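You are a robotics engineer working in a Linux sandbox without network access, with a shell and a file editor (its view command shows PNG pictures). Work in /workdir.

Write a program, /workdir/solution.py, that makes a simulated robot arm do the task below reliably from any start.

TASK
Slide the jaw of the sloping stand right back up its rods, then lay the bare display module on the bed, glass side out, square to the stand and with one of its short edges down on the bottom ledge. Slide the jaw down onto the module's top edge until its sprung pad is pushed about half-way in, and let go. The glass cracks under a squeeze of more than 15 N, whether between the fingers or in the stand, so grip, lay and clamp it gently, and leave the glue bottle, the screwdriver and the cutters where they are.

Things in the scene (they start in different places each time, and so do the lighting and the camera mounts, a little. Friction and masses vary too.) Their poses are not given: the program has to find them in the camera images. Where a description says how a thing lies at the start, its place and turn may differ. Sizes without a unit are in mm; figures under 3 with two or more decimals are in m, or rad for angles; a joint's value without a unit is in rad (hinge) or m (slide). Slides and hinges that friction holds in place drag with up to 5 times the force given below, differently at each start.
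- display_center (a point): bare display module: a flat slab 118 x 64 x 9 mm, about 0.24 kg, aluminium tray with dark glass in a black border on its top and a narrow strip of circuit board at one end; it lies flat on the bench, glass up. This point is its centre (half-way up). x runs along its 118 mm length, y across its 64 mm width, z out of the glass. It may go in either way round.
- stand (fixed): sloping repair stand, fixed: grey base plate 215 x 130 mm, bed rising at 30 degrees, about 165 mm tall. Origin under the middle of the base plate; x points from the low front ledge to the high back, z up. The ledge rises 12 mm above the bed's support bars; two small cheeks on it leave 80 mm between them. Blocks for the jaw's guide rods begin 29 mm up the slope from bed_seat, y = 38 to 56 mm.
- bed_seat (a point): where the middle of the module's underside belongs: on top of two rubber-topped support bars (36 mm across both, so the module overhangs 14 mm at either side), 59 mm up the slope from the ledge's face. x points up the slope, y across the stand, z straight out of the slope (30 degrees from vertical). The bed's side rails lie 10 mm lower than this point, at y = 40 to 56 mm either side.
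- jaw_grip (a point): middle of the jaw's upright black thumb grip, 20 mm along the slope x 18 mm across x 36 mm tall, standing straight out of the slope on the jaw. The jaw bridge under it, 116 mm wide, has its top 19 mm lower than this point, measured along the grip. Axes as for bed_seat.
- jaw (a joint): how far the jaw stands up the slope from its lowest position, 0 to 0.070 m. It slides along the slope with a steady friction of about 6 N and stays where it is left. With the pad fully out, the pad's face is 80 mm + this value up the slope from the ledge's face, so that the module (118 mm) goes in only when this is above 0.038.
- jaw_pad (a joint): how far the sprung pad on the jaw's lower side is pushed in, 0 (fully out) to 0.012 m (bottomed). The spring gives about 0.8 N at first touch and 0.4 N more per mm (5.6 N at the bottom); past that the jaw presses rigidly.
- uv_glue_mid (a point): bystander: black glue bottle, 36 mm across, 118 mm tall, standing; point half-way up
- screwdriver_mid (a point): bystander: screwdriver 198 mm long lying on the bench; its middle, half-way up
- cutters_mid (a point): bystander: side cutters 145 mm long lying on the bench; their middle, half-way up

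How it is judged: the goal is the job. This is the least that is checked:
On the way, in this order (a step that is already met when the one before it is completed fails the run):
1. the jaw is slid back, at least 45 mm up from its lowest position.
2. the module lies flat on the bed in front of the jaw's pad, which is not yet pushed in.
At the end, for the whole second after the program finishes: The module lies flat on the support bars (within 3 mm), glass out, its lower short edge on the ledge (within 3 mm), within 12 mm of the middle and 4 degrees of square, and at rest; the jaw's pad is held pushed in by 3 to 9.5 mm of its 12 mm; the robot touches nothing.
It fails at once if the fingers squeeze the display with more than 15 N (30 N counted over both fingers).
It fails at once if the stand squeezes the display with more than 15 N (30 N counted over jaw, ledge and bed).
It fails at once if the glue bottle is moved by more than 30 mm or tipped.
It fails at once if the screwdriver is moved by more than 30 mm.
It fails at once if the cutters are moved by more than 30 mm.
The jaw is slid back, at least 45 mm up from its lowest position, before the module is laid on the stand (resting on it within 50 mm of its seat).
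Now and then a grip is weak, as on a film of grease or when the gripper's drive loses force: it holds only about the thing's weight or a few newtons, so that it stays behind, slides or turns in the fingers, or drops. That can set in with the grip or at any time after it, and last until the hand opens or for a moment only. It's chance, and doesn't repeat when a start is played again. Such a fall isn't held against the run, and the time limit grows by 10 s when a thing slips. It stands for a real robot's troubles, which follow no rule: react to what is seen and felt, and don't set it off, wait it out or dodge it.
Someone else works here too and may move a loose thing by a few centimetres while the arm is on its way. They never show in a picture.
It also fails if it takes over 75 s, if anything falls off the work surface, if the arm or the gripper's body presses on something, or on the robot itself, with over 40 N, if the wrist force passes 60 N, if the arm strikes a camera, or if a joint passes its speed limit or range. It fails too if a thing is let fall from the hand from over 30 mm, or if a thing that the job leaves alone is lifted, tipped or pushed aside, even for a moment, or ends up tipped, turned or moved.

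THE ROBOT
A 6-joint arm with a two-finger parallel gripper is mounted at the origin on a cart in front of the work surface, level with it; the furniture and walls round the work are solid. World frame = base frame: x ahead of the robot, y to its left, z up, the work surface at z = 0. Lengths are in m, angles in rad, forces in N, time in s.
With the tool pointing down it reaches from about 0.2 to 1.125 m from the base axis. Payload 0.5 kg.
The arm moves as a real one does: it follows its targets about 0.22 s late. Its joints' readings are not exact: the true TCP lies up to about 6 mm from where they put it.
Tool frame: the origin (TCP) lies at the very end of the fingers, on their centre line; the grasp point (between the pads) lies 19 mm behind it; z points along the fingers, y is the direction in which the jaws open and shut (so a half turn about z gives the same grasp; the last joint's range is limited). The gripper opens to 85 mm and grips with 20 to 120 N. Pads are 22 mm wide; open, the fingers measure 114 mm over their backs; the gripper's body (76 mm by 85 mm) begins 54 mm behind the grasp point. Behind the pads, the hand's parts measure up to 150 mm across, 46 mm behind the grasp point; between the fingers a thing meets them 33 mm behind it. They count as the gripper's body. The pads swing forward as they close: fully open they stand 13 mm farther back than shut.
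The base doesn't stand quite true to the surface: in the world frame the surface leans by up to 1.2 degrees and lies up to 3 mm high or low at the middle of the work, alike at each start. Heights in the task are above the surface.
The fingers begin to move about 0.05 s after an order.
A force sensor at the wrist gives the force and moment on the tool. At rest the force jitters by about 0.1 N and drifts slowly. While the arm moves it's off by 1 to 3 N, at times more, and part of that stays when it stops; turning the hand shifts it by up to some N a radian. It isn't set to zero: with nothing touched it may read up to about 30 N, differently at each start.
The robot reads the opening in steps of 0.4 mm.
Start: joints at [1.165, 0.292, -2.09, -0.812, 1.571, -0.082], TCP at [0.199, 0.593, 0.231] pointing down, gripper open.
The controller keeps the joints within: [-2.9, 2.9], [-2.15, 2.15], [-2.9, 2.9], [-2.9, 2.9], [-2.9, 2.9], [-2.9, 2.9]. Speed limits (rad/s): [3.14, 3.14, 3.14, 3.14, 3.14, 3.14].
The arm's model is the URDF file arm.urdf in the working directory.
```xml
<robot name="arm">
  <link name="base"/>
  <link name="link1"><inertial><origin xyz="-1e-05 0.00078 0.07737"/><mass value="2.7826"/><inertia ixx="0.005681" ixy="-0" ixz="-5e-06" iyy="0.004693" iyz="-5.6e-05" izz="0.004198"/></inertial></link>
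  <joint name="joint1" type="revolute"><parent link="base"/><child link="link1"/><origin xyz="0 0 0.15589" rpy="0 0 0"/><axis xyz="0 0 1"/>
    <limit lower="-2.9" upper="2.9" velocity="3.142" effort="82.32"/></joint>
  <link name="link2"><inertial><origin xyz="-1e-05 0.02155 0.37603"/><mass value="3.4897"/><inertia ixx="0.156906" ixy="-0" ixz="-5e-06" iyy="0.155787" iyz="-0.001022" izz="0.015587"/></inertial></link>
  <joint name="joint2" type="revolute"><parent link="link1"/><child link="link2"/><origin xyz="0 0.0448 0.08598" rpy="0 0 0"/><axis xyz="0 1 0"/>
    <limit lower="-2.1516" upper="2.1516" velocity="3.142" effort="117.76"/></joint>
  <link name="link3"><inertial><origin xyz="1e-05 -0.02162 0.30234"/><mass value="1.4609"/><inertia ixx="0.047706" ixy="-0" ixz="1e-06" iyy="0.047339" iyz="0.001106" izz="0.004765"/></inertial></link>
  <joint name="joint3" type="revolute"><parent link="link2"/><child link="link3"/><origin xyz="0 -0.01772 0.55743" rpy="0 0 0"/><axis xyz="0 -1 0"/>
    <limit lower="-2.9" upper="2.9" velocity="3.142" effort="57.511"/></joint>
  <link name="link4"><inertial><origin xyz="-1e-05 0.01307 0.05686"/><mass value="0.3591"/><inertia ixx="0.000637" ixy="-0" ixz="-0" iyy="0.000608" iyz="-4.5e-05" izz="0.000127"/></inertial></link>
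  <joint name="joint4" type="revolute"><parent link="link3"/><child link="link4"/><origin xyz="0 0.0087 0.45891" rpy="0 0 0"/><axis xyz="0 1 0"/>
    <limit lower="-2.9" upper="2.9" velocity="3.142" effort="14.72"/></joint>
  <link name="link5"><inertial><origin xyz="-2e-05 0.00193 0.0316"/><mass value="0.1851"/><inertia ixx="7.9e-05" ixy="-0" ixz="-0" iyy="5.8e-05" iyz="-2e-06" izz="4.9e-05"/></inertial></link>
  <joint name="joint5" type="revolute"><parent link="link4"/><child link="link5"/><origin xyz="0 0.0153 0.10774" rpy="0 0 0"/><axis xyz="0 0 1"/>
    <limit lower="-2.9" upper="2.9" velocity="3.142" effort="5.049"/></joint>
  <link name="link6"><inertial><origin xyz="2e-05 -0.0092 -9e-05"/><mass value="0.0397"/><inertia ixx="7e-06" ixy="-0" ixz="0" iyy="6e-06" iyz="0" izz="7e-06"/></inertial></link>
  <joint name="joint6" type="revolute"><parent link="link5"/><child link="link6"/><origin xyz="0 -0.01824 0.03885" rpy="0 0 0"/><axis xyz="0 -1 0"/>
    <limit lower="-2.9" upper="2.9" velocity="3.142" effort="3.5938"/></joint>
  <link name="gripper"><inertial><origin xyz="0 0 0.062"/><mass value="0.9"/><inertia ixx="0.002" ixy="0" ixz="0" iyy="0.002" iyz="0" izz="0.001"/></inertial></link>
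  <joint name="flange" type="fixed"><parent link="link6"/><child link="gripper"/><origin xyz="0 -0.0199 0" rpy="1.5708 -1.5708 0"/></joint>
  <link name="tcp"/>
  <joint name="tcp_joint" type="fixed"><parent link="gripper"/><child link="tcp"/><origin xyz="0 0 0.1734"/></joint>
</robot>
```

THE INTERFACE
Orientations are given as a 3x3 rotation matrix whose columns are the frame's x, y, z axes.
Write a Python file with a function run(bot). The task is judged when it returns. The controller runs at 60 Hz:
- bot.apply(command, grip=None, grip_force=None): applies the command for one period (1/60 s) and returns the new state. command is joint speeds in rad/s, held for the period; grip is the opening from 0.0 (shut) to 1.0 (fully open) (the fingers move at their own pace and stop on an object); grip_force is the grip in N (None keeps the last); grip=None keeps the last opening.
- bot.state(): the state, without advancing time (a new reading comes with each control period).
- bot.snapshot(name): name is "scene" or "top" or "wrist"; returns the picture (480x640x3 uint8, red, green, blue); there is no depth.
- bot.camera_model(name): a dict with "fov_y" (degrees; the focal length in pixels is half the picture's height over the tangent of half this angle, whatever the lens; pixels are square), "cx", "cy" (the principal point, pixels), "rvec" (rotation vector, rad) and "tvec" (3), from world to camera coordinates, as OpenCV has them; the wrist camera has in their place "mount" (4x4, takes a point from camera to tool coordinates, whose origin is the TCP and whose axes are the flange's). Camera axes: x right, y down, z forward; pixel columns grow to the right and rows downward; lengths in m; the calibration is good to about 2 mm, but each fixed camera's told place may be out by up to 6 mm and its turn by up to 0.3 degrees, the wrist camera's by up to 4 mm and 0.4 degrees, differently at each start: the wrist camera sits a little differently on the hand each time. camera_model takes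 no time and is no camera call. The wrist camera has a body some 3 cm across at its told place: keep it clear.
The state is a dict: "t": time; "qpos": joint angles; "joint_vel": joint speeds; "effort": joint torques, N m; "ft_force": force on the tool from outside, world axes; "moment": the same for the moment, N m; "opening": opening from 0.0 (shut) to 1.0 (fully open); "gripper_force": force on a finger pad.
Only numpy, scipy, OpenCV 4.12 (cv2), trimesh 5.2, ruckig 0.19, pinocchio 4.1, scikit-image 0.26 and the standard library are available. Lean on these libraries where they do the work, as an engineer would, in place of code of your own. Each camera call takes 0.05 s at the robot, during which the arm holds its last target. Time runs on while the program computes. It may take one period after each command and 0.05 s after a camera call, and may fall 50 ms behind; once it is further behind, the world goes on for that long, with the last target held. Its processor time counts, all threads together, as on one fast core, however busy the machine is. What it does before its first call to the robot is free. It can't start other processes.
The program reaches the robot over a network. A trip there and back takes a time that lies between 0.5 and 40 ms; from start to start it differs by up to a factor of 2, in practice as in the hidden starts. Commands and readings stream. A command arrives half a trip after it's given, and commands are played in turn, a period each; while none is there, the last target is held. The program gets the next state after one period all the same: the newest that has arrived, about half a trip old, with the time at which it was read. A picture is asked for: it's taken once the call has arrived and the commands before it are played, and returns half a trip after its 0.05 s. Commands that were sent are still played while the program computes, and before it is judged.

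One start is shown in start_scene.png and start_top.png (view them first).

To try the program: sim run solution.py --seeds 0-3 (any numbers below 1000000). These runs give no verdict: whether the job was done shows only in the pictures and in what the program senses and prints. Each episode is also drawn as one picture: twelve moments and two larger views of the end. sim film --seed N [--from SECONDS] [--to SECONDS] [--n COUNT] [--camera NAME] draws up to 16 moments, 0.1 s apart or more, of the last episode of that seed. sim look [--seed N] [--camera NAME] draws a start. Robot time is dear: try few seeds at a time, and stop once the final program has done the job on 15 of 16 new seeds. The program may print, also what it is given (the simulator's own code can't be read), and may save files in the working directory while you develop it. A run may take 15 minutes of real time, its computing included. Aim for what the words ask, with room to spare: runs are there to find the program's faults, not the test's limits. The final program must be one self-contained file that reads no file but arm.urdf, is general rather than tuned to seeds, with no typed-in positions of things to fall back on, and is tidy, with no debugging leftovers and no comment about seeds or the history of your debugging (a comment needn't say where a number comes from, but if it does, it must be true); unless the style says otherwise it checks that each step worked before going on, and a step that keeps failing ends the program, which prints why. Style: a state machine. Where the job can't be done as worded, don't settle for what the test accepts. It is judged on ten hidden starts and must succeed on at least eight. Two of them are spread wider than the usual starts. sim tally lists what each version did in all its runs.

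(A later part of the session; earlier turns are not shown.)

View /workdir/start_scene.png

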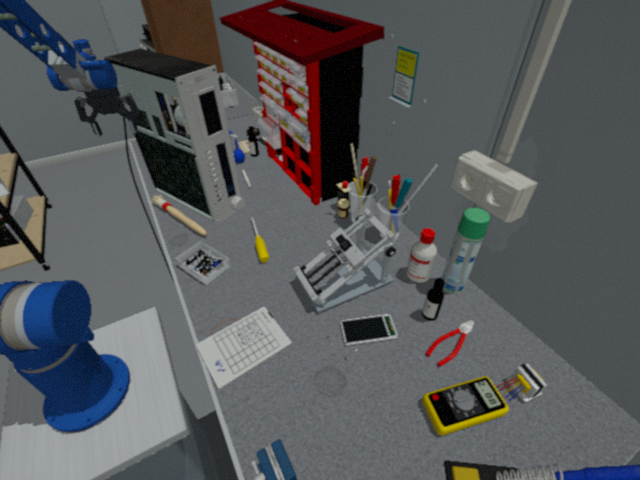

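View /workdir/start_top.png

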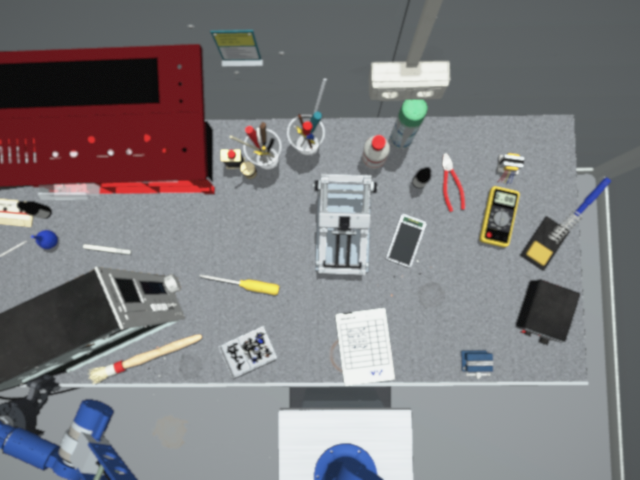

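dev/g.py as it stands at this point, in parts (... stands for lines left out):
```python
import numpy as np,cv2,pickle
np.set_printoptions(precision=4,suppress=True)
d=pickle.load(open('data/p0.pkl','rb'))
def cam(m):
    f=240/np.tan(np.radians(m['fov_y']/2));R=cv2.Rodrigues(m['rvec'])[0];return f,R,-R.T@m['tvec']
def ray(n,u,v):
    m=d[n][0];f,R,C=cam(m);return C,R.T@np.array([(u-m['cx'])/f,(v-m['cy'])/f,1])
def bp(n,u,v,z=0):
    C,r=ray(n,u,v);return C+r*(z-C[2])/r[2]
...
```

```bash
cd /workdir; cat > solution.py <<'E'
"""Clamp a bare display module in the sloping repair stand.

Frames (4x4 matrices, metres):
  bed     origin on top of the support bars at the ledge's face, x up the slope, z out of it
  module  origin at its centre, x away from the circuit board, z out of the glass
  tool    the TCP; the wrist camera sits on its +x side

The top camera gives rough places. The wrist camera, calibrated against the
fingers it sees, gives exact ones by fitting edge models. The gripper's least
force would crack the glass, so the module is gripped by position, a fraction
of a millimetre at a time, while the pad force is watched.
"""
from collections import Counter

import cv2
import numpy as np
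import pinocchio as pin
from scipy.ndimage import convolve1d
from scipy.optimize import least_squares

cv2.setNumThreads(1)

MM = 1e-3
DEG = np.pi / 180
DT = 1 / 60
UP = np.array([0.0, 0.0, 1.0])

# Robot
LAG = 0.22
JOINT_RANGE = np.array([2.87, 2.12, 2.87, 2.87, 2.87, 2.87])
JOINT_SPEED = 1.7
FULL_OPENING = 85 * MM
LEAST_GRIP = 20.0
ELBOW_UP = np.array([0.0, 0.0, -2.2, -1.0, np.pi / 2, 0.0])

# Module
LENGTH, WIDTH, THICKNESS = 118 * MM, 64 * MM, 9 * MM
GLASS_X, GLASS_Y = (-39.0, 55.8), 27.8      # mm
BOARD_X, BOARD_Y = (-55.4, -42.9), 25.9     # mm
MODULE_GRIP = 9.0                           # N on each pad
PAD_STIFFNESS = 22e3                        # N per metre of opening
LEAST_OPENING = WIDTH - 0.9 * MM
APPROACH_OPENING = 78 * MM

# Stand
SLOPE = 30 * DEG
BED_HEIGHT = 40 * MM                        # of the bed frame above the bench
JAW_TRAVEL = 70 * MM
PAD_FACE = 80 * MM                          # with the jaw at zero and the pad out
THUMB_GRIP = 115.5 * MM                     # with the jaw at zero
PAD_GOAL = 6 * MM
JAW_GRIP = 70.0                             # N


# ---------------------------------------------------------------- geometry

def frame(xyz=(0, 0, 0), yaw=0.0, rise=0.0):
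    """A frame at xyz, turned by yaw, whose x axis rises by the angle `rise`."""
    return pin.SE3(pin.rpy.rpyToMatrix(0.0, -rise, yaw), np.array(xyz, float)).homogeneous


FACING = np.diag([1.0, -1.0, -1.0, 1.0])    # turns a surface's frame into a tool pointing at it
inv = np.linalg.inv


def transform(pose, points):
    return points @ pose[:3, :3].T + pose[:3, 3]


def shifted(pose, offset):
    moved = pose.copy()
    moved[:3, 3] += offset
    return moved


def heading(pose):
    return np.arctan2(pose[1, 0], pose[0, 0])


def angle_between(a, b):
    return np.arccos(np.clip(a @ b, -1, 1))


def separation(a, b):
    """Distance and angle between two frames."""
    return np.linalg.norm(b[:3, 3] - a[:3, 3]), np.linalg.norm(pin.log3(a[:3, :3].T @ b[:3, :3]))


def straight_path(poses):
    """Closely spaced frames on the straight legs that join `poses`."""
    path = [poses[0]]
    for a, b in zip(poses, poses[1:]):
        distance, angle = separation(a, b)
        turn = pin.log3(a[:3, :3].T @ b[:3, :3])
        for u in np.linspace(0, 1, 2 + int(max(distance / 0.015, angle / 0.1)))[1:]:
            pose = shifted(a, u * (b[:3, 3] - a[:3, 3]))
            pose[:3, :3] = a[:3, :3] @ pin.exp3(u * turn)
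            path.append(pose)
    return path


def tip_setback(opening):
    """How far the finger tips stand behind the TCP: they swing on 57.5 mm links."""
    return 57.2 * MM - np.sqrt((57.5 * MM) ** 2 - (opening / 2 - 5.5 * MM) ** 2)


# ---------------------------------------------------------------- vision

class View:
    """A picture with its pinhole camera, placed at `pose`."""

    def __init__(self, picture, model, pose):
        self.picture = picture.astype(np.float32)
        # Leaving out green makes the circuit board as dark as the glass.
        self.grey = cv2.GaussianBlur((self.picture[..., 0] + self.picture[..., 2]) / 2, (0, 0), 0.7)
        self.focal = picture.shape[0] / 2 / np.tan(model["fov_y"] * DEG / 2)
        self.centre = np.array([model["cx"], model["cy"]])
        self.pose = pose
        self.open = np.ones(self.grey.shape, np.uint8)

    def project(self, points):
        local = (points - self.pose[:3, 3]) @ self.pose[:3, :3]
        return local[..., :2] / local[..., 2:] * self.focal + self.centre

    def at_height(self, pixels, height):
        rays = np.insert((pixels - self.centre) / self.focal, 2, 1.0, axis=-1) @ self.pose[:3, :3].T
        return self.pose[:3, 3] + rays * (height - self.pose[2, 3]) / rays[..., 2:]

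    def hide_fingers(self, tool, opening):
        tip = -tip_setback(opening)
        for side in (-1, 1):
            box = np.array([(x, side * (opening / 2 + y), z) for x in (-13 * MM, 13 * MM)
                            for y, z in ((0, tip + MM), (11 * MM, tip + MM), (0, -0.07), (0.045, -0.07))])
            outline = cv2.convexHull(self.project(transform(tool, box)).astype(np.int32))
            cv2.fillConvexPoly(self.open, outline, 0)

    def sees(self, pixels):
        u, v = np.round(pixels).astype(int).T
        rows, columns = self.grey.shape
        inside = (u > 3) & (u < columns - 4) & (v > 3) & (v < rows - 4)
        return inside & (self.open[v.clip(0, rows - 1), u.clip(0, columns - 1)] > 0)


def sample(image, pixels):
    pixels = pixels.astype(np.float32)
    return cv2.remap(image, pixels[..., 0], pixels[..., 1], cv2.INTER_CUBIC, borderMode=cv2.BORDER_REPLICATE)


def edge_model(segments, spacing=3.0):
    """Rows of (point, direction, darker side) along segments (from, to, darker side) given in mm."""
    rows = []
    for start, end, dark in np.array(segments, float):
        length = np.linalg.norm(end - start)
        for point in np.linspace(start, end, 2 + int(length / spacing)):
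            rows.append((point * MM, (end - start) / length, dark))
    return np.array(rows)


def mirrored(segments):
    segments = np.array(segments, float)
    return np.concatenate([segments, segments * (1, -1, 1)])


def dark_rectangle(xs, y, z):
    return mirrored([((xs[0] + 2, y, z), (xs[1] - 2, y, z), (0, -1, 0)),
                     ((xs[0], 1, z), (xs[0], y - 3, z), (1, 0, 0)),
                     ((xs[1], 1, z), (xs[1], y - 3, z), (-1, 0, 0))])


FINGER_EDGES = edge_model(mirrored([                           # tool frame, fully open
    ((11, 45.3, -16), (11, 45.2, -45), (0, -1, 0)),            # between the pad and its carrier
    ((11, 50.6, -30), (11, 50.6, -44), (0, 1, 0)),             # back of the carrier
    ((8, 42.6, -13), (-3, 42.6, -13), (0, 1, 0)),              # end of the pad
    ((11, 43.3, -13), (11, 44.6, -13), (0, 0, -1))]), 1.0)
BAR_EDGES = edge_model(mirrored([                              # hidden once the module is in
    ((8, 18, 0), (70, 18, 0), (0, -1, 0)),
    ((8, 8, 0), (70, 8, 0), (0, 1, 0)),
    ((0, 21, -0.9), (0, 36, -0.9), (-1, 0, 0))]))              # foot of the ledge's rubber
FRAME_EDGES = edge_model(mirrored([
    ((15, 55.7, -10), (72, 55.7, -10), (0, 1, 0)),             # side rails
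    ((15, 40.3, -10), (72, 40.3, -10), (0, -1, 0)),
    ((-2.9, 1, 11.5), (-2.9, 40, 11.5), (1, 0, 0)),            # top of the ledge's rubber
    ((-16.3, 1, 12), (-16.3, 50, 12), (-1, 0, 0)),             # front of the ledge
    ((88, 41, 9.9), (88, 53, 9.9), (-1, 0, 0))]))              # rod blocks
JAW_EDGES = edge_model(mirrored([                              # with the jaw at zero
    ((127.6, 1, 19.7), (127.6, 10, 19.7), (-1, 0, 0)),         # foot of the thumb grip
    ((119, 13, 19.7), (126, 13, 19.7), (0, -1, 0)),
    ((131.7, 1, 17), (131.7, 36, 17), (1, 0, 0)),              # bridge
    ((99, 20, 17), (99, 54, 17), (-1, 0, 0)),
    ((103, 57.5, 17), (128, 57.5, 17), (0, 1, 0))]), 2.0)
PAD_EDGES = edge_model(mirrored([((82, 1, 13.3), (82, 25, 13.3), (-1, 0, 0))]), 1.0)
MODULE_EDGES = edge_model(np.concatenate([dark_rectangle(GLASS_X, GLASS_Y, 4.5),
                                          dark_rectangle(BOARD_X, BOARD_Y, 4.5)]), 2.0)


def patch(xs, ys, z, shade):
    """A rectangle (mm) and its grey level; z is one height, or one for each of xs."""
    zs = np.broadcast_to(z, 2)
    return np.array([(xs[i], ys[j], zs[i]) for i, j in ((0, 0), (1, 0), (1, 1), (0, 1))]) * MM, shade


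STAND_PATCHES = [patch((-28, 80), (-68, 68), -10, 120),
                 patch((0, 80), (40, 56), -10, 220), patch((0, 80), (-56, -40), -10, 220),
                 patch((0, 80), (8, 18), 0, 40), patch((0, 80), (-18, -8), 0, 40),
                 patch((-16, 0), (-56, 56), 12, 220), patch((-3, 0), (-45, 45), 12, 30),
                 patch((0, 0), (-45, 45), (12, -1), 30)]
MODULE_PATCHES = [patch((-71, 71), (-44, 44), -4.5, 130), patch((-59, 59), (-32, 32), 4.5, 235),
                  patch(GLASS_X, (-GLASS_Y, GLASS_Y), 4.5, 60), patch(BOARD_X, (-BOARD_Y, BOARD_Y), 4.5, 70)]


def match_patches(view, patches, guess, turns, shrink=1):
    """Find a thing that stands as in `guess`, but elsewhere and turned by one of `turns`."""
    image = cv2.resize(view.grey, None, fx=1 / shrink, fy=1 / shrink, interpolation=cv2.INTER_AREA)
    anchor = patches[0][0].mean(axis=0)
    best_score, best_pose = -1.0, guess
    for turn in turns:
        pose = guess.copy()
        pose[:3, :3] = frame(yaw=turn)[:3, :3] @ guess[:3, :3]
        outlines = [view.project(transform(pose, corners)) / shrink for corners, _ in patches]
        corner = outlines[0].min(axis=0)
        size = np.ceil(outlines[0].max(axis=0) - corner).astype(int)
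        canvas = np.full(4 * size[::-1], patches[0][1], np.uint8)
        for outline, (_, shade) in zip(outlines, patches):
            cv2.fillConvexPoly(canvas, np.round(4 * (outline - corner) + 1.5).astype(np.int32), shade)
        template = cv2.resize(canvas, tuple(size), interpolation=cv2.INTER_AREA).astype(np.float32)
        scores = cv2.matchTemplate(image, cv2.GaussianBlur(template, (0, 0), 0.9), cv2.TM_CCOEFF_NORMED)
        _, score, _, place = cv2.minMaxLoc(scores)
        if score > best_score:
            point = transform(pose, anchor)
            pixel = view.project(point) + (place - corner) * shrink
            best_score, best_pose = score, shifted(pose, view.at_height(pixel, point[2]) - point)
    return best_pose, best_score


def edge_normals(view, pose, edges):
    """Pixels of the edge points, and unit vectors across the edges towards their darker side."""
    pixels = view.project(transform(pose, edges[:, 0]))
    along, dark = (view.project(transform(pose, edges[:, 0] + MM * edges[:, k])) - pixels for k in (1, 2))
    normals = along[:, ::-1] * (1, -1) / np.linalg.norm(along, axis=1, keepdims=True)
    return pixels, normals * np.sign((normals * dark).sum(axis=1, keepdims=True))


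def find_edges(view, pose, edges, reach):
    """The strongest step to dark within `reach` pixels of each edge point."""
    pixels, normals = edge_normals(view, pose, edges)
    offsets = np.arange(-reach - 1, reach + 1.01, 0.2)
    profiles = sample(view.grey, pixels[:, None] + offsets[:, None] * normals[:, None])
    steps, offsets = profiles[:, :-10] - profiles[:, 10:], offsets[5:-5]
    peak = steps.argmax(axis=1)
    visible = view.sees(pixels)
    found = visible & (peak > 0) & (peak < len(offsets) - 1) & (steps.max(axis=1) > 4 + 0.06 * profiles.max(axis=1))
    return pixels + offsets[peak, None] * normals, normals, found, visible


def fit_edges(view, edges, prior, sigma, start=None, reaches=(8, 4, 2.5)):
    """Fit a model's pose to the picture; sigma is the prior's spread (shifts, then turns, own axes).

    Returns the pose and the share of the visible edge points that agree with it.
    """
    sigma = np.repeat(sigma, 6 // len(sigma))

    def pose_of(x):
        return prior @ pin.SE3(pin.exp3(x[3:] * sigma[3:]), x[:3] * sigma[:3]).homogeneous

    def misfit(x):
        return ((view.project(transform(pose_of(x), edges[found, 0])) - seen[found]) * normals[found]).sum(axis=1)

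    change = np.eye(4) if start is None else inv(prior) @ start
    x = np.r_[change[:3, 3], pin.log3(change[:3, :3])] / sigma
    for reach in reaches:
        seen, normals, found, visible = find_edges(view, pose_of(x), edges, reach)
        if found.sum() < 20:
            return prior, 0.0
        # The points of one edge err together, hence the weight on the prior.
        x = least_squares(lambda x: np.r_[misfit(x), 2 * x], x, loss="soft_l1", f_scale=reach / 8,
                          ftol=1e-4, max_nfev=15).x
    return pose_of(x), np.sum(np.abs(misfit(x)) < 1.0) / visible.sum()


def fit_slide(view, bed, edges, lowest, highest):
    """How far up the slope a sliding part stands, and the share of its edge points that agree."""
    slides = np.arange(lowest, highest, 0.1 * MM)
    _, normals = edge_normals(view, bed, edges)
    pixels = view.project(transform(bed, edges[:, 0]) + slides[:, None, None] * bed[:3, 0])
    light, dark = sample(view.grey, pixels - normals), sample(view.grey, pixels + normals)
    slide = slides[np.tanh((light - dark) / 60).sum(axis=1).argmax()]
    _, _, found, visible = find_edges(view, shifted(bed, slide * bed[:3, 0]), edges, 2.0)
    return slide, found.sum() / max(visible.sum(), 1)


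def glass_outlines(view):
    """Dark quadrilaterals with green beyond one side, ordered like the corners of the glass."""
    corners = patch(GLASS_X, (-GLASS_Y, GLASS_Y), 4.5, 0)[0]
    board = np.array([[(-49, y) for y in (-23, -21, -19, 19, 21, 23)]]) * MM
    seen = []
    for level in np.linspace(0.3, 1.3, 9) * np.median(view.grey):
        contours, _ = cv2.findContours((view.grey < level).astype(np.uint8), cv2.RETR_LIST, cv2.CHAIN_APPROX_SIMPLE)
        for contour in contours:
            if len(contour) < 4 or not 2500 < cv2.contourArea(contour) < 90000:
                continue
            hull = cv2.convexHull(contour, clockwise=True)
            quad = cv2.approxPolyDP(hull, 0.03 * cv2.arcLength(hull, True), True)[:, 0].astype(np.float32)
            if len(quad) != 4 or any(np.abs(quad.mean(axis=0) - middle).max() < 2 for middle in seen):
                continue
            for k in range(4):
                ordered = np.roll(quad, k, axis=0)
                warp = cv2.getPerspectiveTransform(corners[:, :2].astype(np.float32), ordered)
                red, green, blue = np.median(sample(view.picture, cv2.perspectiveTransform(board, warp))[0], axis=0)
                if green > 1.12 * max(red, blue) + 3:
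                    seen.append(quad.mean(axis=0))
                    yield corners, ordered


def detect_module(view):
    """The module's pose from a close view, however it leans; None if it isn't in sight."""
    matrix = np.array([[view.focal, 0, view.centre[0]], [0, view.focal, view.centre[1]], [0, 0, 1]])
    best_pose, best_support = None, 0.6
    for corners, pixels in glass_outlines(view):
        _, turns, shifts, _ = cv2.solvePnPGeneric(corners, pixels.astype(float), matrix, None, flags=cv2.SOLVEPNP_IPPE)
        for turn, shift in zip(turns, shifts):
            guess = view.pose @ pin.SE3(pin.exp3(turn.ravel()), shift.ravel()).homogeneous
            if np.isfinite(guess).all():
                pose, support = fit_edges(view, MODULE_EDGES, guess, (0.02, 0.3), reaches=(5, 3, 2))
                if support > best_support and pose[2, 2] > 0:
                    best_pose, best_support = pose, support
    return best_pose


def track_module(view, expected):
    """The module's pose if it is near the expected one, else None."""
    for reaches in ((6, 3, 2), (20, 10, 5, 3, 2)):
        pose, support = fit_edges(view, MODULE_EDGES, expected, (5 * MM, 3 * DEG), reaches=reaches)
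        if support > 0.7:
            return pose
    return None


def levelled(view, module):
    """Refit a module that lies on the bench, knowing that it is level."""
    if angle_between(module[:3, 2], UP) > 6 * DEG or module[2, 3] > 20 * MM:
        return module
    level = frame(module[:3, 3], heading(module))
    sigma = (0.01, 0.01, 0.01, 0.7 * DEG, 0.7 * DEG, 5 * DEG)
    return fit_edges(view, MODULE_EDGES, level, sigma, start=module, reaches=(3, 2))[0]


class Obstacles:
    """Clearance from the stand and from dark things, all taken to be as tall as the glue bottle."""

    CELL = 4 * MM
    CORNER = np.array([0.0, -0.8])
    TALL = 0.12
    STAND = np.array([[(-20, -60, -200), (230, 60, 13)],       # boxes in the bed frame
                      [(145, -75, -200), (230, 75, 20)],
                      [(170, -13, 0), (200, 13, 56)]]) * MM

    def __init__(self, view, bed, module):
        cells = np.stack(np.mgrid[:250, :400], axis=-1) * self.CELL + self.CORNER
        points = np.insert(cells, 2, self.TALL / 2, axis=-1)
        grey = sample(view.grey, view.project(points))
        in_bed = transform(inv(bed), points)
        on_stand = (np.abs(in_bed[..., 1]) < 0.08) & (in_bed[..., 0] > -0.04) & (in_bed[..., 0] < 0.25)
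        in_module = transform(inv(module), view.at_height(view.project(points), THICKNESS))
        on_module = (np.abs(in_module[..., :2]) < (LENGTH / 2 + 6 * MM, WIDTH / 2 + 6 * MM)).all(axis=-1)
        bench = np.median(grey[np.linalg.norm(in_module[..., :2], axis=-1) < 0.15])
        dark = ((grey < 0.6 * bench) & ~on_stand & ~on_module).astype(np.uint8)
        dark = cv2.morphologyEx(dark, cv2.MORPH_OPEN, np.ones((3, 3), np.uint8))
        self.distance = cv2.distanceTransform(1 - dark, cv2.DIST_L2, 5) * self.CELL

    def clearance(self, bed, points):
        in_bed = transform(inv(bed), points)[:, None]
        outside = np.maximum(np.maximum(self.STAND[:, 0] - in_bed, in_bed - self.STAND[:, 1]), 0)
        cells = np.round((points[:, :2] - self.CORNER) / self.CELL).astype(int)
        i, j = np.clip(cells, 0, np.array(self.distance.shape) - 1).T
        from_dark = np.hypot(self.distance[i, j], np.maximum(points[:, 2] - self.TALL, 0))
        return min(np.linalg.norm(outside, axis=-1).min(), from_dark.min())


HAND_OUTLINE = np.array([(x, side * y, z) for side in (-1, 1) for x, y, z in
                         ((11, 52, -15), (-11, 52, -15), (15, 72, -65), (-15, 72, -65),
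                          (38, 42, -73), (-38, 42, -73))]) * MM
CAMERA_OUTLINE = np.array([(x, y, z) for x in (-18, 18) for y in (-18, 18) for z in (-18, 18)]) * MM
MODULE_OUTLINE = np.array([(x, y, -4.5) for x in np.linspace(-59, 59, 5) for y in (-32, 0, 32)]) * MM


# ---------------------------------------------------------------- robot

class Failure(Exception):
    """The job cannot go on."""


class Robot:
    """Motion, gripping and picture taking."""

    def __init__(self, bot):
        self.model = pin.buildModelFromUrdf("arm.urdf")
        self.data = self.model.createData()
        self.tcp = self.model.getFrameId("tcp")
        self.bot = bot
        self.state = bot.state()
        self.target = np.array(self.state["qpos"])   # where the joints will come to rest
        self.opening = FULL_OPENING
        self.grip_force = LEAST_GRIP
        self.tare = np.array(self.state["ft_force"])
        self.forces = [self.tare] * 6
        self.mount = np.array(bot.camera_model("wrist")["mount"])

    def forward(self, q):
        pin.framesForwardKinematics(self.model, self.data, q)
        return self.data.oMf[self.tcp].homogeneous

    def jacobian(self, q):
        return pin.computeFrameJacobian(self.model, self.data, q, self.tcp, pin.LOCAL_WORLD_ALIGNED)

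    def solve(self, pose, q):
        """Joint angles near q for a tool pose; None if it is out of reach."""
        for _ in range(60):
            now = self.forward(q)
            error = np.r_[pose[:3, 3] - now[:3, 3], pin.log3(pose[:3, :3] @ now[:3, :3].T)]
            if np.abs(error).max() < 1e-6:
                return q if (np.abs(q) < JOINT_RANGE).all() else None
            step = np.linalg.lstsq(self.jacobian(q), error, rcond=1e-4)[0]
            q = q + step * min(1.0, 0.3 / np.abs(step).max())
        return None

    def joints(self, pose, near=None):
        q = self.solve(pose, self.target if near is None else near)
        if q is None:
            raise Failure(f"the arm cannot reach {pose[:3, 3].round(3)}")
        return q

    @property
    def pose(self):
        return self.forward(np.array(self.state["qpos"]))

    @property
    def aim(self):
        return self.forward(self.target)

    @property
    def velocity(self):
        return self.jacobian(np.array(self.state["qpos"])) @ self.state["joint_vel"]

    @property
    def force(self):
        return np.mean(self.forces[-3:], axis=0) - self.tare

    @property
    def squeeze(self):
        return self.state["gripper_force"]

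    def zero_force(self):
        self.tare = np.mean(self.forces, axis=0)

    def tick(self, q=None):
        speed = np.zeros(6) if q is None else (q - self.target) / DT
        speed = speed / max(1.0, np.abs(speed).max() / (1.4 * JOINT_SPEED))
        self.state = self.bot.apply(speed, grip=self.opening / FULL_OPENING, grip_force=self.grip_force)
        self.target = self.target + speed * DT
        self.forces = self.forces[1:] + [np.array(self.state["ft_force"])]

    def wait(self, seconds):
        for _ in range(round(seconds / DT)):
            self.tick()

    def settle(self):
        """Wait, in free air, for the arm to catch up, and take up its sag into the target."""
        self.wait(0.2)
        for _ in range(60):
            velocity = self.velocity
            if np.linalg.norm(velocity[:3]) < 4 * MM and np.linalg.norm(velocity[3:]) < 0.015:
                break
            self.tick()
        self.target = np.array(self.state["qpos"]) + 0.15 * np.array(self.state["joint_vel"])

    def move(self, *poses, speed=0.3, stop=None):
        """Go through `poses` on straight legs with rounded corners; False if stop() cut it short."""
        path = straight_path([self.aim, *poses])
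        knots, times = [self.target], [0.0]
        for before, pose in zip(path, path[1:]):
            knots.append(self.joints(pose, knots[-1]))
            times.append(times[-1] + max(separation(before, pose)[0] / speed,
                                         np.abs(knots[-1] - knots[-2]).max() / JOINT_SPEED, 1e-6))
        half = 6 if speed < 0.1 else 13
        window = np.hanning(2 * half + 1)
        clock = np.arange(-half * DT, times[-1] + half * DT, DT)
        samples = np.array([np.interp(clock, times, joint) for joint in np.array(knots).T]).T
        for q in convolve1d(samples, window / window.sum(), axis=0, mode="nearest"):
            if stop is not None and stop():
                return False
            self.tick(q)
        return True

    def yield_to_contact(self):
        """Bring the target back to where the hand is, so that it stops pressing."""
        here = np.array(self.state["qpos"])
        for q in np.linspace(self.target, here, 4)[1:]:
            self.tick(q)

    def guarded_move(self, pose, speed, limit):
        """Go to `pose` unless pushed back by more than `limit` newtons; True on contact."""
        direction = pose[:3, 3] - self.aim[:3, 3]
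        direction /= np.linalg.norm(direction)
        self.zero_force()

        def touching():
            return -self.force @ direction > limit

        if self.move(pose, speed=speed, stop=touching):
            for _ in range(round(1.5 * LAG / DT)):
                if touching():
                    break
                self.tick()
            else:
                return False
        self.yield_to_contact()
        self.wait(0.25)
        return True

    def set_opening(self, opening):
        self.opening = opening
        for _ in range(60):
            self.tick()
            if abs(self.state["opening"] * FULL_OPENING - opening) < 1.5 * MM:
                break

    def grip_gently(self):
        """Close on the module to MODULE_GRIP by position; False if the pads don't feel it."""
        self.grip_force = LEAST_GRIP
        while self.opening > WIDTH + 1.2 * MM and self.squeeze < 3.0:
            self.opening -= np.clip(6 * (self.opening - WIDTH), 6 * MM, 40 * MM) * DT
            self.tick()
        for _ in range(20):
            self.wait(0.15)
            missing = MODULE_GRIP - self.squeeze
            # The floor keeps the glass safe should a drive that has lost force recover.
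            if abs(missing) < 1.0 or (missing > 0 and self.opening <= LEAST_OPENING):
                break
            self.opening = max(self.opening - 0.8 * missing / PAD_STIFFNESS, LEAST_OPENING)
        return self.squeeze > MODULE_GRIP / 2

    def drag(self, axes, distance):
        """Drag the gripped jaw along the x of `axes`, giving way across it so that nothing jams."""
        sense = np.sign(distance)
        start, aim = self.pose[:3, 3], self.aim
        speed, stalled = 0.0, 0
        for _ in range(round(8 / DT)):
            force = self.force @ axes
            gone = sense * (self.pose[:3, 3] - start) @ axes[:, 0]
            pace = sense * self.velocity[:3] @ axes[:, 0]
            left = abs(distance) - gone - LAG * pace
            stalled = stalled + 1 if gone > 2 * MM and pace < 1 * MM else 0
            lost = self.state["opening"] * FULL_OPENING < 12 * MM
            if left < 0.2 * MM or stalled > 12 or lost or np.linalg.norm(force) > 48:
                break
            wanted = np.clip(3 * left, 4 * MM, 40 * MM if gone > 0.5 * MM else 12 * MM)
            wanted *= np.clip((28 - np.linalg.norm(force[1:])) / 16, 0.2, 1.0)
            speed = min(wanted, speed + 0.1 * DT)
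            aim = shifted(aim, axes @ (sense * speed, 0.4 * MM * force[1], 0.22 * MM * force[2]) * DT)
            self.tick(self.joints(aim))
        self.wait(LAG)
        self.yield_to_contact()
        self.wait(0.2)

    def top_view(self):
        model = self.bot.camera_model("top")
        to_camera = pin.SE3(pin.exp3(np.array(model["rvec"])), np.array(model["tvec"])).homogeneous
        return View(self.bot.snapshot("top"), model, inv(to_camera))

    def wrist_view(self):
        before = np.array(self.state["qpos"])
        picture = self.bot.snapshot("wrist")
        self.tick()
        tool = self.forward((before + self.state["qpos"]) / 2)
        view = View(picture, self.bot.camera_model("wrist"), tool @ self.mount)
        view.hide_fingers(tool, self.state["opening"] * FULL_OPENING)
        return view

    def calibrate_camera(self):
        """Correct the wrist camera's place on the hand from where it sees the open fingers."""
        view = View(self.bot.snapshot("wrist"), self.bot.camera_model("wrist"), self.mount)
        fits = [fit_edges(view, FINGER_EDGES, frame((0, y, 0)), (5 * MM, 0.2 * DEG), reaches=(14, 8, 4, 2.5))
                for y in (0, -3 * MM, 3 * MM)]
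        fingers, support = max(fits, key=lambda fit: fit[1])
        if support < 0.6 or np.linalg.norm(fingers[:3, 3]) > 9 * MM:
            return False
        self.mount = inv(fingers) @ self.mount
        return True


# ---------------------------------------------------------------- the job

class Job:
    """The state machine: each state is a method that returns the next state, or None when done."""

    TRIES = 4

    def __init__(self, bot):
        self.robot = Robot(bot)
        self.setbacks = Counter()
        self.bed = self.module = self.obstacles = None
        self.jaw = 0.0
        self.held = None            # the module's pose in the tool frame
        self.picked_at = None       # the tool's pose when it was gripped

    def run(self):
        state = self.survey
        while state is not None:
            print(f"{self.robot.state['t']:5.1f} s  {state.__name__}")
            state = state()

    def retry(self, reason, state):
        self.setbacks[reason] += 1
        if self.setbacks[reason] >= self.TRIES:
            raise Failure(f"{reason}, {self.TRIES} times")
        print(f"         {reason}")
        return state

    # -- helpers

    def over_bed(self, x, z):
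        return self.bed @ frame((x, 0, z)) @ FACING

    def go_to_viewpoint(self, *via):
        self.robot.opening = FULL_OPENING
        self.robot.move(*via, self.over_bed(0.100, 0.110))
        self.robot.settle()

    def measure_stand(self, view, edges, sigma):
        """Update the bed's pose and the jaw's travel; False if the picture doesn't bear them out."""
        bed, support = fit_edges(view, edges, self.bed, sigma)
        jaw, jaw_support = fit_slide(view, bed, JAW_EDGES, -4 * MM, JAW_TRAVEL + 4 * MM)
        if support < 0.5 or jaw_support < 0.4:
            return False
        jaw_edges = JAW_EDGES + ((jaw, 0, 0), (0, 0, 0), (0, 0, 0))
        sides = jaw_edges[jaw_edges[:, 2, 1] != 0]
        self.bed, _ = fit_edges(view, np.concatenate([edges, sides]), self.bed, sigma, start=bed, reaches=(3, 2))
        self.jaw, _ = fit_slide(view, self.bed, JAW_EDGES, jaw - 3 * MM, jaw + 3 * MM)
        return True

    def slide_jaw(self, goal):
        """Take the jaw by its thumb grip, slide it to `goal`, let go and draw back."""
        robot = self.robot
        x = THUMB_GRIP + self.jaw
        robot.opening = 36 * MM
        robot.move(self.over_bed(x, 0.085), self.over_bed(x, 0.062))
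        if not robot.guarded_move(self.over_bed(x, 0.026), speed=0.07, limit=12):
            robot.opening = 22 * MM
            robot.settle()
            robot.zero_force()
            robot.opening, robot.grip_force = 0.0, JAW_GRIP
            robot.wait(0.35)
            robot.drag(self.bed[:3, :3], goal - self.jaw)
            robot.set_opening(36 * MM)
            robot.grip_force = LEAST_GRIP
        robot.move(shifted(robot.aim, 0.035 * self.bed[:3, 2]), speed=0.15)
        self.go_to_viewpoint(shifted(robot.aim, 0.03 * self.bed[:3, 2]))

    def hand_outline(self):
        return np.concatenate([HAND_OUTLINE, CAMERA_OUTLINE + self.robot.mount[:3, 3]])

    def plan_grasp(self):
        """The tool's pose in the module's frame: across its middle, the tips just above its underside."""
        options = []
        for turn in (0.0, np.pi):
            for lean in (0.0, 12 * DEG):    # leaning lifts the camera over the glue bottle
                tips = frame((0, 0, -THICKNESS / 2 + MM + 11 * MM * np.sin(lean)), turn, lean) @ FACING
                grasp = tips @ frame((0, 0, tip_setback(WIDTH)))
                tool = self.module @ grasp
                swing = abs(heading(inv(frame(yaw=heading(self.bed))) @ tool))
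                if swing < 2.5 and self.robot.solve(tool, ELBOW_UP) is not None:
                    camera = transform(tool, CAMERA_OUTLINE + self.robot.mount[:3, 3])
                    crowding = max(0.0, 15 * MM - self.obstacles.clearance(self.bed, camera))
                    options.append((crowding / (3 * MM) + swing + 6 * lean, grasp))
        if not options:
            raise Failure("the module lies where the hand cannot take it")
        return min(options, key=lambda option: option[0])[1]

    def above_seat(self, gap, height, y=0.0):
        """The tool pose that holds the module square over the bed, `gap` off the ledge."""
        turn = 0.0 if self.held[0, 0] > 0 else np.pi
        return self.bed @ frame((LENGTH / 2 + gap, y, THICKNESS / 2 + height), turn) @ inv(self.held)

    def plan_carry(self):
        """The lowest clear way to above the bed, so that a slip is only a short fall."""
        start, hover = self.robot.aim, self.above_seat(6 * MM, 0.028)
        outline = np.concatenate([self.hand_outline(), transform(self.held, MODULE_OUTLINE)])

        def clearance(poses):
            points = np.concatenate([transform(pose, outline) for pose in poses])
            return self.obstacles.clearance(self.bed, points)

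        level = frame(self.bed[:3, 3] * (1, 1, 0), heading(self.bed))
        side = np.sign((inv(level) @ start)[1, 3])
        routes = [[hover]]
        for height in (0.035, 0.07, 0.14, 0.2):
            risen = shifted(start, UP * max(0.0, height - start[2, 3]))
            beside = self.above_seat(-0.015, 0.032, side * 0.11)
            stage = level @ frame((-0.03, side * 0.15, height), 0.0 if self.held[0, 0] > 0 else np.pi) @ inv(self.held)
            if height < 0.1:
                routes.append([risen, stage, beside, hover])
            else:
                routes.append([risen, shifted(hover, UP * (height - hover[2, 3])), hover])
        needed = np.clip(clearance([start]) - 2 * MM, 3 * MM, 10 * MM)
        return next((route for route in routes if clearance(straight_path([start, *route])) > needed), routes[-1])

    def look_in_hand(self):
        """Update the module's pose in the hand; returns how far it has slid and turned, or None."""
        view = self.robot.wrist_view()
        tool = view.pose @ inv(self.robot.mount)
        module = track_module(view, tool @ self.held)
        if module is None:
            return None
        self.module, before, self.held = module, self.held, inv(tool) @ module
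        return separation(before, self.held)

    def let_go(self):
        """Open the fingers and draw them straight back."""
        robot = self.robot
        robot.set_opening(APPROACH_OPENING)
        robot.move(robot.aim @ frame((0, 0, -0.03)), speed=0.15)

    def seating_fault(self):
        """What is wrong with the way the module lies on the bed, or None."""
        seat = inv(self.bed) @ self.module
        x, y, z = seat[:3, 3]
        if abs(z - THICKNESS / 2) > 2.5 * MM or angle_between(seat[:3, 2], UP) > 3.5 * DEG:
            return "the module is not flat on the bed"
        if abs(x - LENGTH / 2) > 2.2 * MM:
            return "the module is not on the ledge"
        if abs(y) > 7 * MM or abs(seat[1, 0]) > np.sin(2.5 * DEG):
            return "the module is not square in the middle of the bed"
        return None

    # -- states

    def survey(self):
        """Find the stand, the module and the obstacles roughly, from above."""
        view = self.robot.top_view()
        guess = frame(view.at_height(view.centre, BED_HEIGHT), rise=SLOPE)
        self.bed, score = match_patches(view, STAND_PATCHES, guess, np.arange(-60, 61, 4) * DEG)
        if score < 0.45:
            return self.retry("the stand is not in the top camera's picture", self.survey)
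        if not self.spot_module(view):
            return self.retry("the module is not in the top camera's picture", self.survey)
        self.obstacles = Obstacles(view, self.bed, self.module)
        return self.approach_stand

    def spot_module(self, view):
        guess = frame(view.at_height(view.centre, THICKNESS / 2))
        module, score = match_patches(view, MODULE_PATCHES, guess, np.arange(0, 360, 8) * DEG)
        if score > 0.55:
            self.module = module
        return score > 0.55

    def approach_stand(self):
        """Draw in towards the base, clear of the tall things on the bench, and swing round."""
        here = self.robot.pose
        bearings = np.linspace(np.arctan2(here[1, 3], here[0, 3]), np.arctan2(self.bed[1, 3], self.bed[0, 3]), 4)
        arc = [frame((0.37 * np.cos(b), 0.37 * np.sin(b), 0.32), b) @ FACING for b in bearings[:-1]]
        self.robot.move(*arc, self.over_bed(0.070, 0.160), speed=0.5)
        self.robot.settle()
        return self.calibrate

    def calibrate(self):
        if not self.robot.calibrate_camera():
            self.robot.move(shifted(self.robot.aim, 0.02 * UP))
            self.robot.settle()
            return self.retry("the wrist camera cannot make out the fingers", self.calibrate)
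        return self.locate_stand

    def locate_stand(self):
        view = self.robot.wrist_view()
        rough, score = match_patches(view, STAND_PATCHES, self.bed, np.arange(-6, 7, 2) * DEG, shrink=2)
        self.bed, support = fit_edges(view, np.concatenate([BAR_EDGES, FRAME_EDGES]), rough, (10 * MM, 1.5 * DEG))
        if score < 0.4 or support < 0.5:
            self.bed = rough
            self.go_to_viewpoint()
            return self.retry("the wrist camera cannot make out the stand", self.locate_stand)
        self.go_to_viewpoint()
        return self.check_jaw_back

    def check_jaw_back(self):
        edges = np.concatenate([BAR_EDGES, FRAME_EDGES])
        if not self.measure_stand(self.robot.wrist_view(), edges, (3 * MM, 1 * DEG)):
            return self.retry("the wrist camera cannot make out the jaw", self.check_jaw_back)
        print(f"         jaw at {self.jaw / MM:.1f} mm")
        if self.jaw > JAW_TRAVEL - 3 * MM:
            return self.locate_module
        return self.open_jaw

    def open_jaw(self):
        self.setbacks["slides back"] += 1
        if self.setbacks["slides back"] > self.TRIES:
            raise Failure("the jaw will not slide right back")
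        self.slide_jaw(JAW_TRAVEL)
        return self.check_jaw_back

    def locate_module(self):
        """Look straight down on the place where the module was last seen."""
        robot = self.robot
        place = self.module[:3, 3]
        self.module = frame((*place[:2], min(place[2], 0.07)), heading(self.module))
        tool = self.module @ self.plan_grasp()
        robot.opening = FULL_OPENING
        risen = shifted(robot.aim, UP * max(0.0, 0.15 - robot.aim[2, 3]))
        robot.move(risen, frame(self.module[:3, 3] + 0.15 * UP, heading(tool)) @ FACING)
        robot.settle()
        view = robot.wrist_view()
        module = detect_module(view)
        if module is None:
            return self.retry("the module is not where it was last seen", self.search)
        self.module = levelled(view, module)
        return self.reach

    def search(self):
        """Look over the stand and the bench from higher up, then with the top camera."""
        robot = self.robot
        robot.move(shifted(robot.aim, UP * (0.3 - robot.aim[2, 3])))
        robot.settle()
        module = detect_module(robot.wrist_view())
        if module is not None:
            self.module = module
            return self.locate_module
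        robot.move(frame((0.28, 0.15, 0.32)) @ FACING, speed=0.5)
        robot.settle()
        if not self.spot_module(robot.top_view()):
            self.module = self.bed @ frame((LENGTH / 2, 0, 0))
        robot.move(frame((*self.module[:2, 3], 0.3)) @ FACING, speed=0.5)
        return self.locate_module

    def reach(self):
        """Put the open fingers round the module, looking again on the way down."""
        robot = self.robot
        grasp = self.plan_grasp()
        robot.opening = APPROACH_OPENING
        robot.move(*(self.module @ frame((0, 0, z)) @ grasp for z in (0.09, 0.028)), speed=0.2)
        robot.settle()
        view = robot.wrist_view()
        module = track_module(view, self.module)
        if module is None:
            return self.retry("the module has moved", self.locate_module)
        self.module = levelled(view, module)
        robot.move(self.module @ frame((0, 0, 0.014)) @ grasp, speed=0.06)
        if robot.guarded_move(self.module @ grasp, speed=0.025, limit=6):
            if separation(robot.pose, self.module @ grasp)[0] > 4 * MM:
                self.let_go()
                return self.retry("the fingers met something on the way down", self.locate_module)
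        robot.settle()
        self.held = inv(robot.pose) @ self.module
        change = self.look_in_hand()
        if change is None or change[0] > 3 * MM or change[1] > 4 * DEG:
            self.let_go()
            return self.retry("the module has moved", self.locate_module)
        return self.grip

    def grip(self):
        robot = self.robot
        if not robot.grip_gently():
            self.let_go()
            return self.retry("the fingers did not get a hold", self.locate_module)
        self.picked_at = robot.pose
        print(f"         gripping with {robot.squeeze:.1f} N")
        return self.lift

    def lift(self):
        robot = self.robot
        self.look_in_hand()
        robot.move(shifted(robot.aim, 0.022 * self.module[:3, 2]), speed=0.06)
        robot.settle()
        change = self.look_in_hand()
        if change is None or change[0] > 2 * MM or change[1] > 4 * DEG or robot.squeeze < MODULE_GRIP / 2:
            return self.retry("the module slipped as it was lifted", self.set_down)
        return self.carry

    def set_down(self):
        """Give up a poor hold at the place where it was taken."""
        if self.robot.squeeze > 0.3:
            self.robot.guarded_move(self.picked_at, speed=0.025, limit=5)
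        self.let_go()
        return self.locate_module

    def carry(self):
        robot = self.robot
        route = self.plan_carry()
        if not robot.move(*route, speed=0.2, stop=lambda: robot.squeeze < 0.3):
            self.module = robot.pose @ self.held
            robot.settle()
            if self.look_in_hand() is not None:
                return self.retry("the grip weakened on the way", self.carry)
            return self.retry("the module fell on the way", self.locate_module)
        robot.settle()
        if self.look_in_hand() is None and robot.squeeze < 0.3:
            self.module = robot.pose @ self.held
            return self.retry("the module fell on the way", self.locate_module)
        return self.lay

    def lay(self):
        """Lower the module to just above the bars, feel for the ledge, then for the bars, and let go."""
        robot = self.robot
        if not robot.guarded_move(self.above_seat(4 * MM, 4 * MM), speed=0.035, limit=7):
            robot.settle()
            robot.guarded_move(self.above_seat(-3 * MM, 3 * MM), speed=0.008, limit=2.5)
            robot.guarded_move(shifted(robot.aim, -7 * MM * self.bed[:3, 2]), speed=0.006, limit=3.0)
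        self.module = robot.pose @ self.held
        self.let_go()
        self.go_to_viewpoint()
        return self.check_module

    def check_module(self):
        view = self.robot.wrist_view()
        if not self.measure_stand(view, FRAME_EDGES, (1 * MM, 0.3 * DEG)):
            return self.retry("the wrist camera cannot make out the stand", self.locate_module)
        module = track_module(view, self.module)
        module = detect_module(view) if module is None else module
        if module is None:
            return self.retry("the module is not on the bed", self.locate_module)
        self.module = module
        fault = self.seating_fault()
        if fault is None:
            return self.check_clamp
        if self.jaw < JAW_TRAVEL - 10 * MM:
            return self.retry(fault, self.open_jaw)
        return self.retry(fault, self.reach)

    def check_clamp(self):
        pushed_in = PAD_FACE + self.jaw
        pushed_in = LENGTH - pushed_in
        print(f"         jaw at {self.jaw / MM:.1f} mm")
        if abs(pushed_in - PAD_GOAL) < 1.5 * MM:
            print(f"done: the pad is pushed in by {pushed_in / MM:.1f} mm")
            return None
        return self.close_jaw

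    def close_jaw(self):
        self.setbacks["slides down"] += 1
        if self.setbacks["slides down"] > self.TRIES:
            raise Failure("the jaw will not stop with its pad half-way in")
        self.slide_jaw(LENGTH - PAD_GOAL - PAD_FACE)
        return self.check_module


def run(bot):
    try:
        Job(bot).run()
    except Failure as failure:
        print(f"stopped: {failure}")
E
for s in $(seq 7 30); do sim look --seed $s --camera top; done >/dev/null; ls pics | wc -l
cat > dev/toptest.py <<'E'
import sys,time,pickle;sys.path.insert(0,'.')
from solution import *
m=pickle.load(open('data/p0.pkl','rb'))['top'][0]
C=inv(pin.SE3(pin.exp3(m['rvec']),m['tvec']).homogeneous);out=[]
for i in [i for i in range(1,32) if i!=7]:
    im=cv2.imread(f'pics/look_{i}.png');v=View(im[...,::-1],m,C);t=time.process_time()
    bed,s=match_patches(v,STAND_PATCHES,frame(v.at_height(v.centre,BED_HEIGHT),rise=SLOPE),np.arange(-60,61,4)*DEG)
    mod,s2=match_patches(v,MODULE_PATCHES,frame(v.at_height(v.centre,.0045)),np.arange(0,360,8)*DEG)
    o=Obstacles(v,bed,mod)
    print(i,bed[:2,3].round(3),round(heading(bed)/DEG),round(s,2),mod[:2,3].round(3),round(heading(mod)/DEG),round(s2,2),(inv(bed)@mod)[1,3].round(3),round(time.process_time()-t,2))
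    for P,T in((STAND_PATCHES,bed),(MODULE_PATCHES,mod)):cv2.polylines(im,[v.project(transform(T,P[0][0])).astype('i4')],True,(0,0,255))
    c=np.argwhere(o.distance==0)*o.CELL+o.CORNER
    for p in v.project(np.insert(c,2,.06,axis=1)).astype(int):cv2.circle(im,tuple(p),0,(255,0,255))
    out.append(im[100:400,220:540])
cv2.imwrite('m.png',np.vstack([np.hstack(out[i:i+6]) for i in range(0,30,6)]))
E
python dev/toptest.py
```

View /workdir/m.png

```text
34
1 [0.524 0.026] 12 0.77 [ 0.579 -0.13 ] 48 0.93 -0.164 1.05
2 [0.474 0.158] -12 0.83 [ 0.484 -0.222] -136 0.93 -0.37 0.8
3 [0.467 0.01 ] 0 0.76 [ 0.452 -0.176] -128 0.89 -0.187 0.69
4 [0.479 0.061] -12 0.8 [ 0.518 -0.178] 112 0.94 -0.225 0.9
5 [0.454 0.048] -4 0.85 [ 0.326 -0.239] -40 0.82 -0.296 0.86
6 [0.438 0.082] -4 0.8 [ 0.385 -0.211] 56 0.93 -0.296 0.78
8 [0.5   0.098] 0 0.87 [ 0.538 -0.12 ] 152 0.94 -0.218 0.86
9 [0.407 0.134] 8 0.85 [ 0.418 -0.256] 32 0.93 -0.388 0.93
10 [0.492 0.026] 8 0.76 [ 0.543 -0.192] 136 0.91 -0.223 0.81
11 [0.43  0.126] -8 0.86 [ 0.39  -0.235] 40 0.84 -0.363 0.72
12 [0.485 0.063] -16 0.72 [ 0.544 -0.242] 168 0.85 -0.276 0.81
13 [0.455 0.11 ] 0 0.81 [ 0.454 -0.155] -40 0.9 -0.265 0.88
14 [0.484 0.002] -8 0.83 [ 0.53  -0.176] 72 0.89 -0.17 0.59
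15 [0.442 0.054] 12 0.82 [ 0.383 -0.224] -160 0.96 -0.259 0.88
16 [0.487 0.055] -4 0.86 [ 0.518 -0.191] -24 0.95 -0.243 0.9
17 [0.479 0.102] -4 0.82 [ 0.455 -0.172] -160 0.92 -0.275 0.9
18 [ 0.434 -0.008] -4 0.79 [ 0.467 -0.243] 112 0.95 -0.232 0.55
19 [0.459 0.113] -12 0.83 [ 0.372 -0.251] 24 0.92 -0.374 0.6
20 [0.477 0.013] 0 0.89 [ 0.429 -0.206] -8 0.9 -0.219 0.54
21 [0.455 0.129] 0 0.87 [ 0.446 -0.215] 112 0.92 -0.344 0.74
22 [0.385 0.126] -16 0.75 [ 0.557 -0.159] -112 0.9 -0.226 0.81
23 [0.48 0.05] 4 0.86 [ 0.464 -0.107] 0 0.93 -0.155 0.79
24 [0.457 0.066] -16 0.86 [ 0.519 -0.18 ] 160 0.83 -0.219 0.53
25 [0.509 0.052] 0 0.84 [ 0.525 -0.145] -112 0.94 -0.198 0.74
26 [0.467 0.114] -4 0.8 [ 0.448 -0.256] -96 0.85 -0.371 0.89
27 [0.432 0.013] 4 0.88 [ 0.424 -0.218] 168 0.92 -0.23 0.92
28 [0.526 0.063] -8 0.82 [ 0.507 -0.236] 176 0.91 -0.299 0.6
29 [0.475 0.075] -12 0.75 [ 0.499 -0.173] -56 0.92 -0.237 0.9
30 [0.401 0.   ] 0 0.91 [ 0.409 -0.271] -88 0.95 -0.271 0.93
31 [0.436 0.087] 0 0.88 [ 0.578 -0.182] 48 0.91 -0.269 0.82
```

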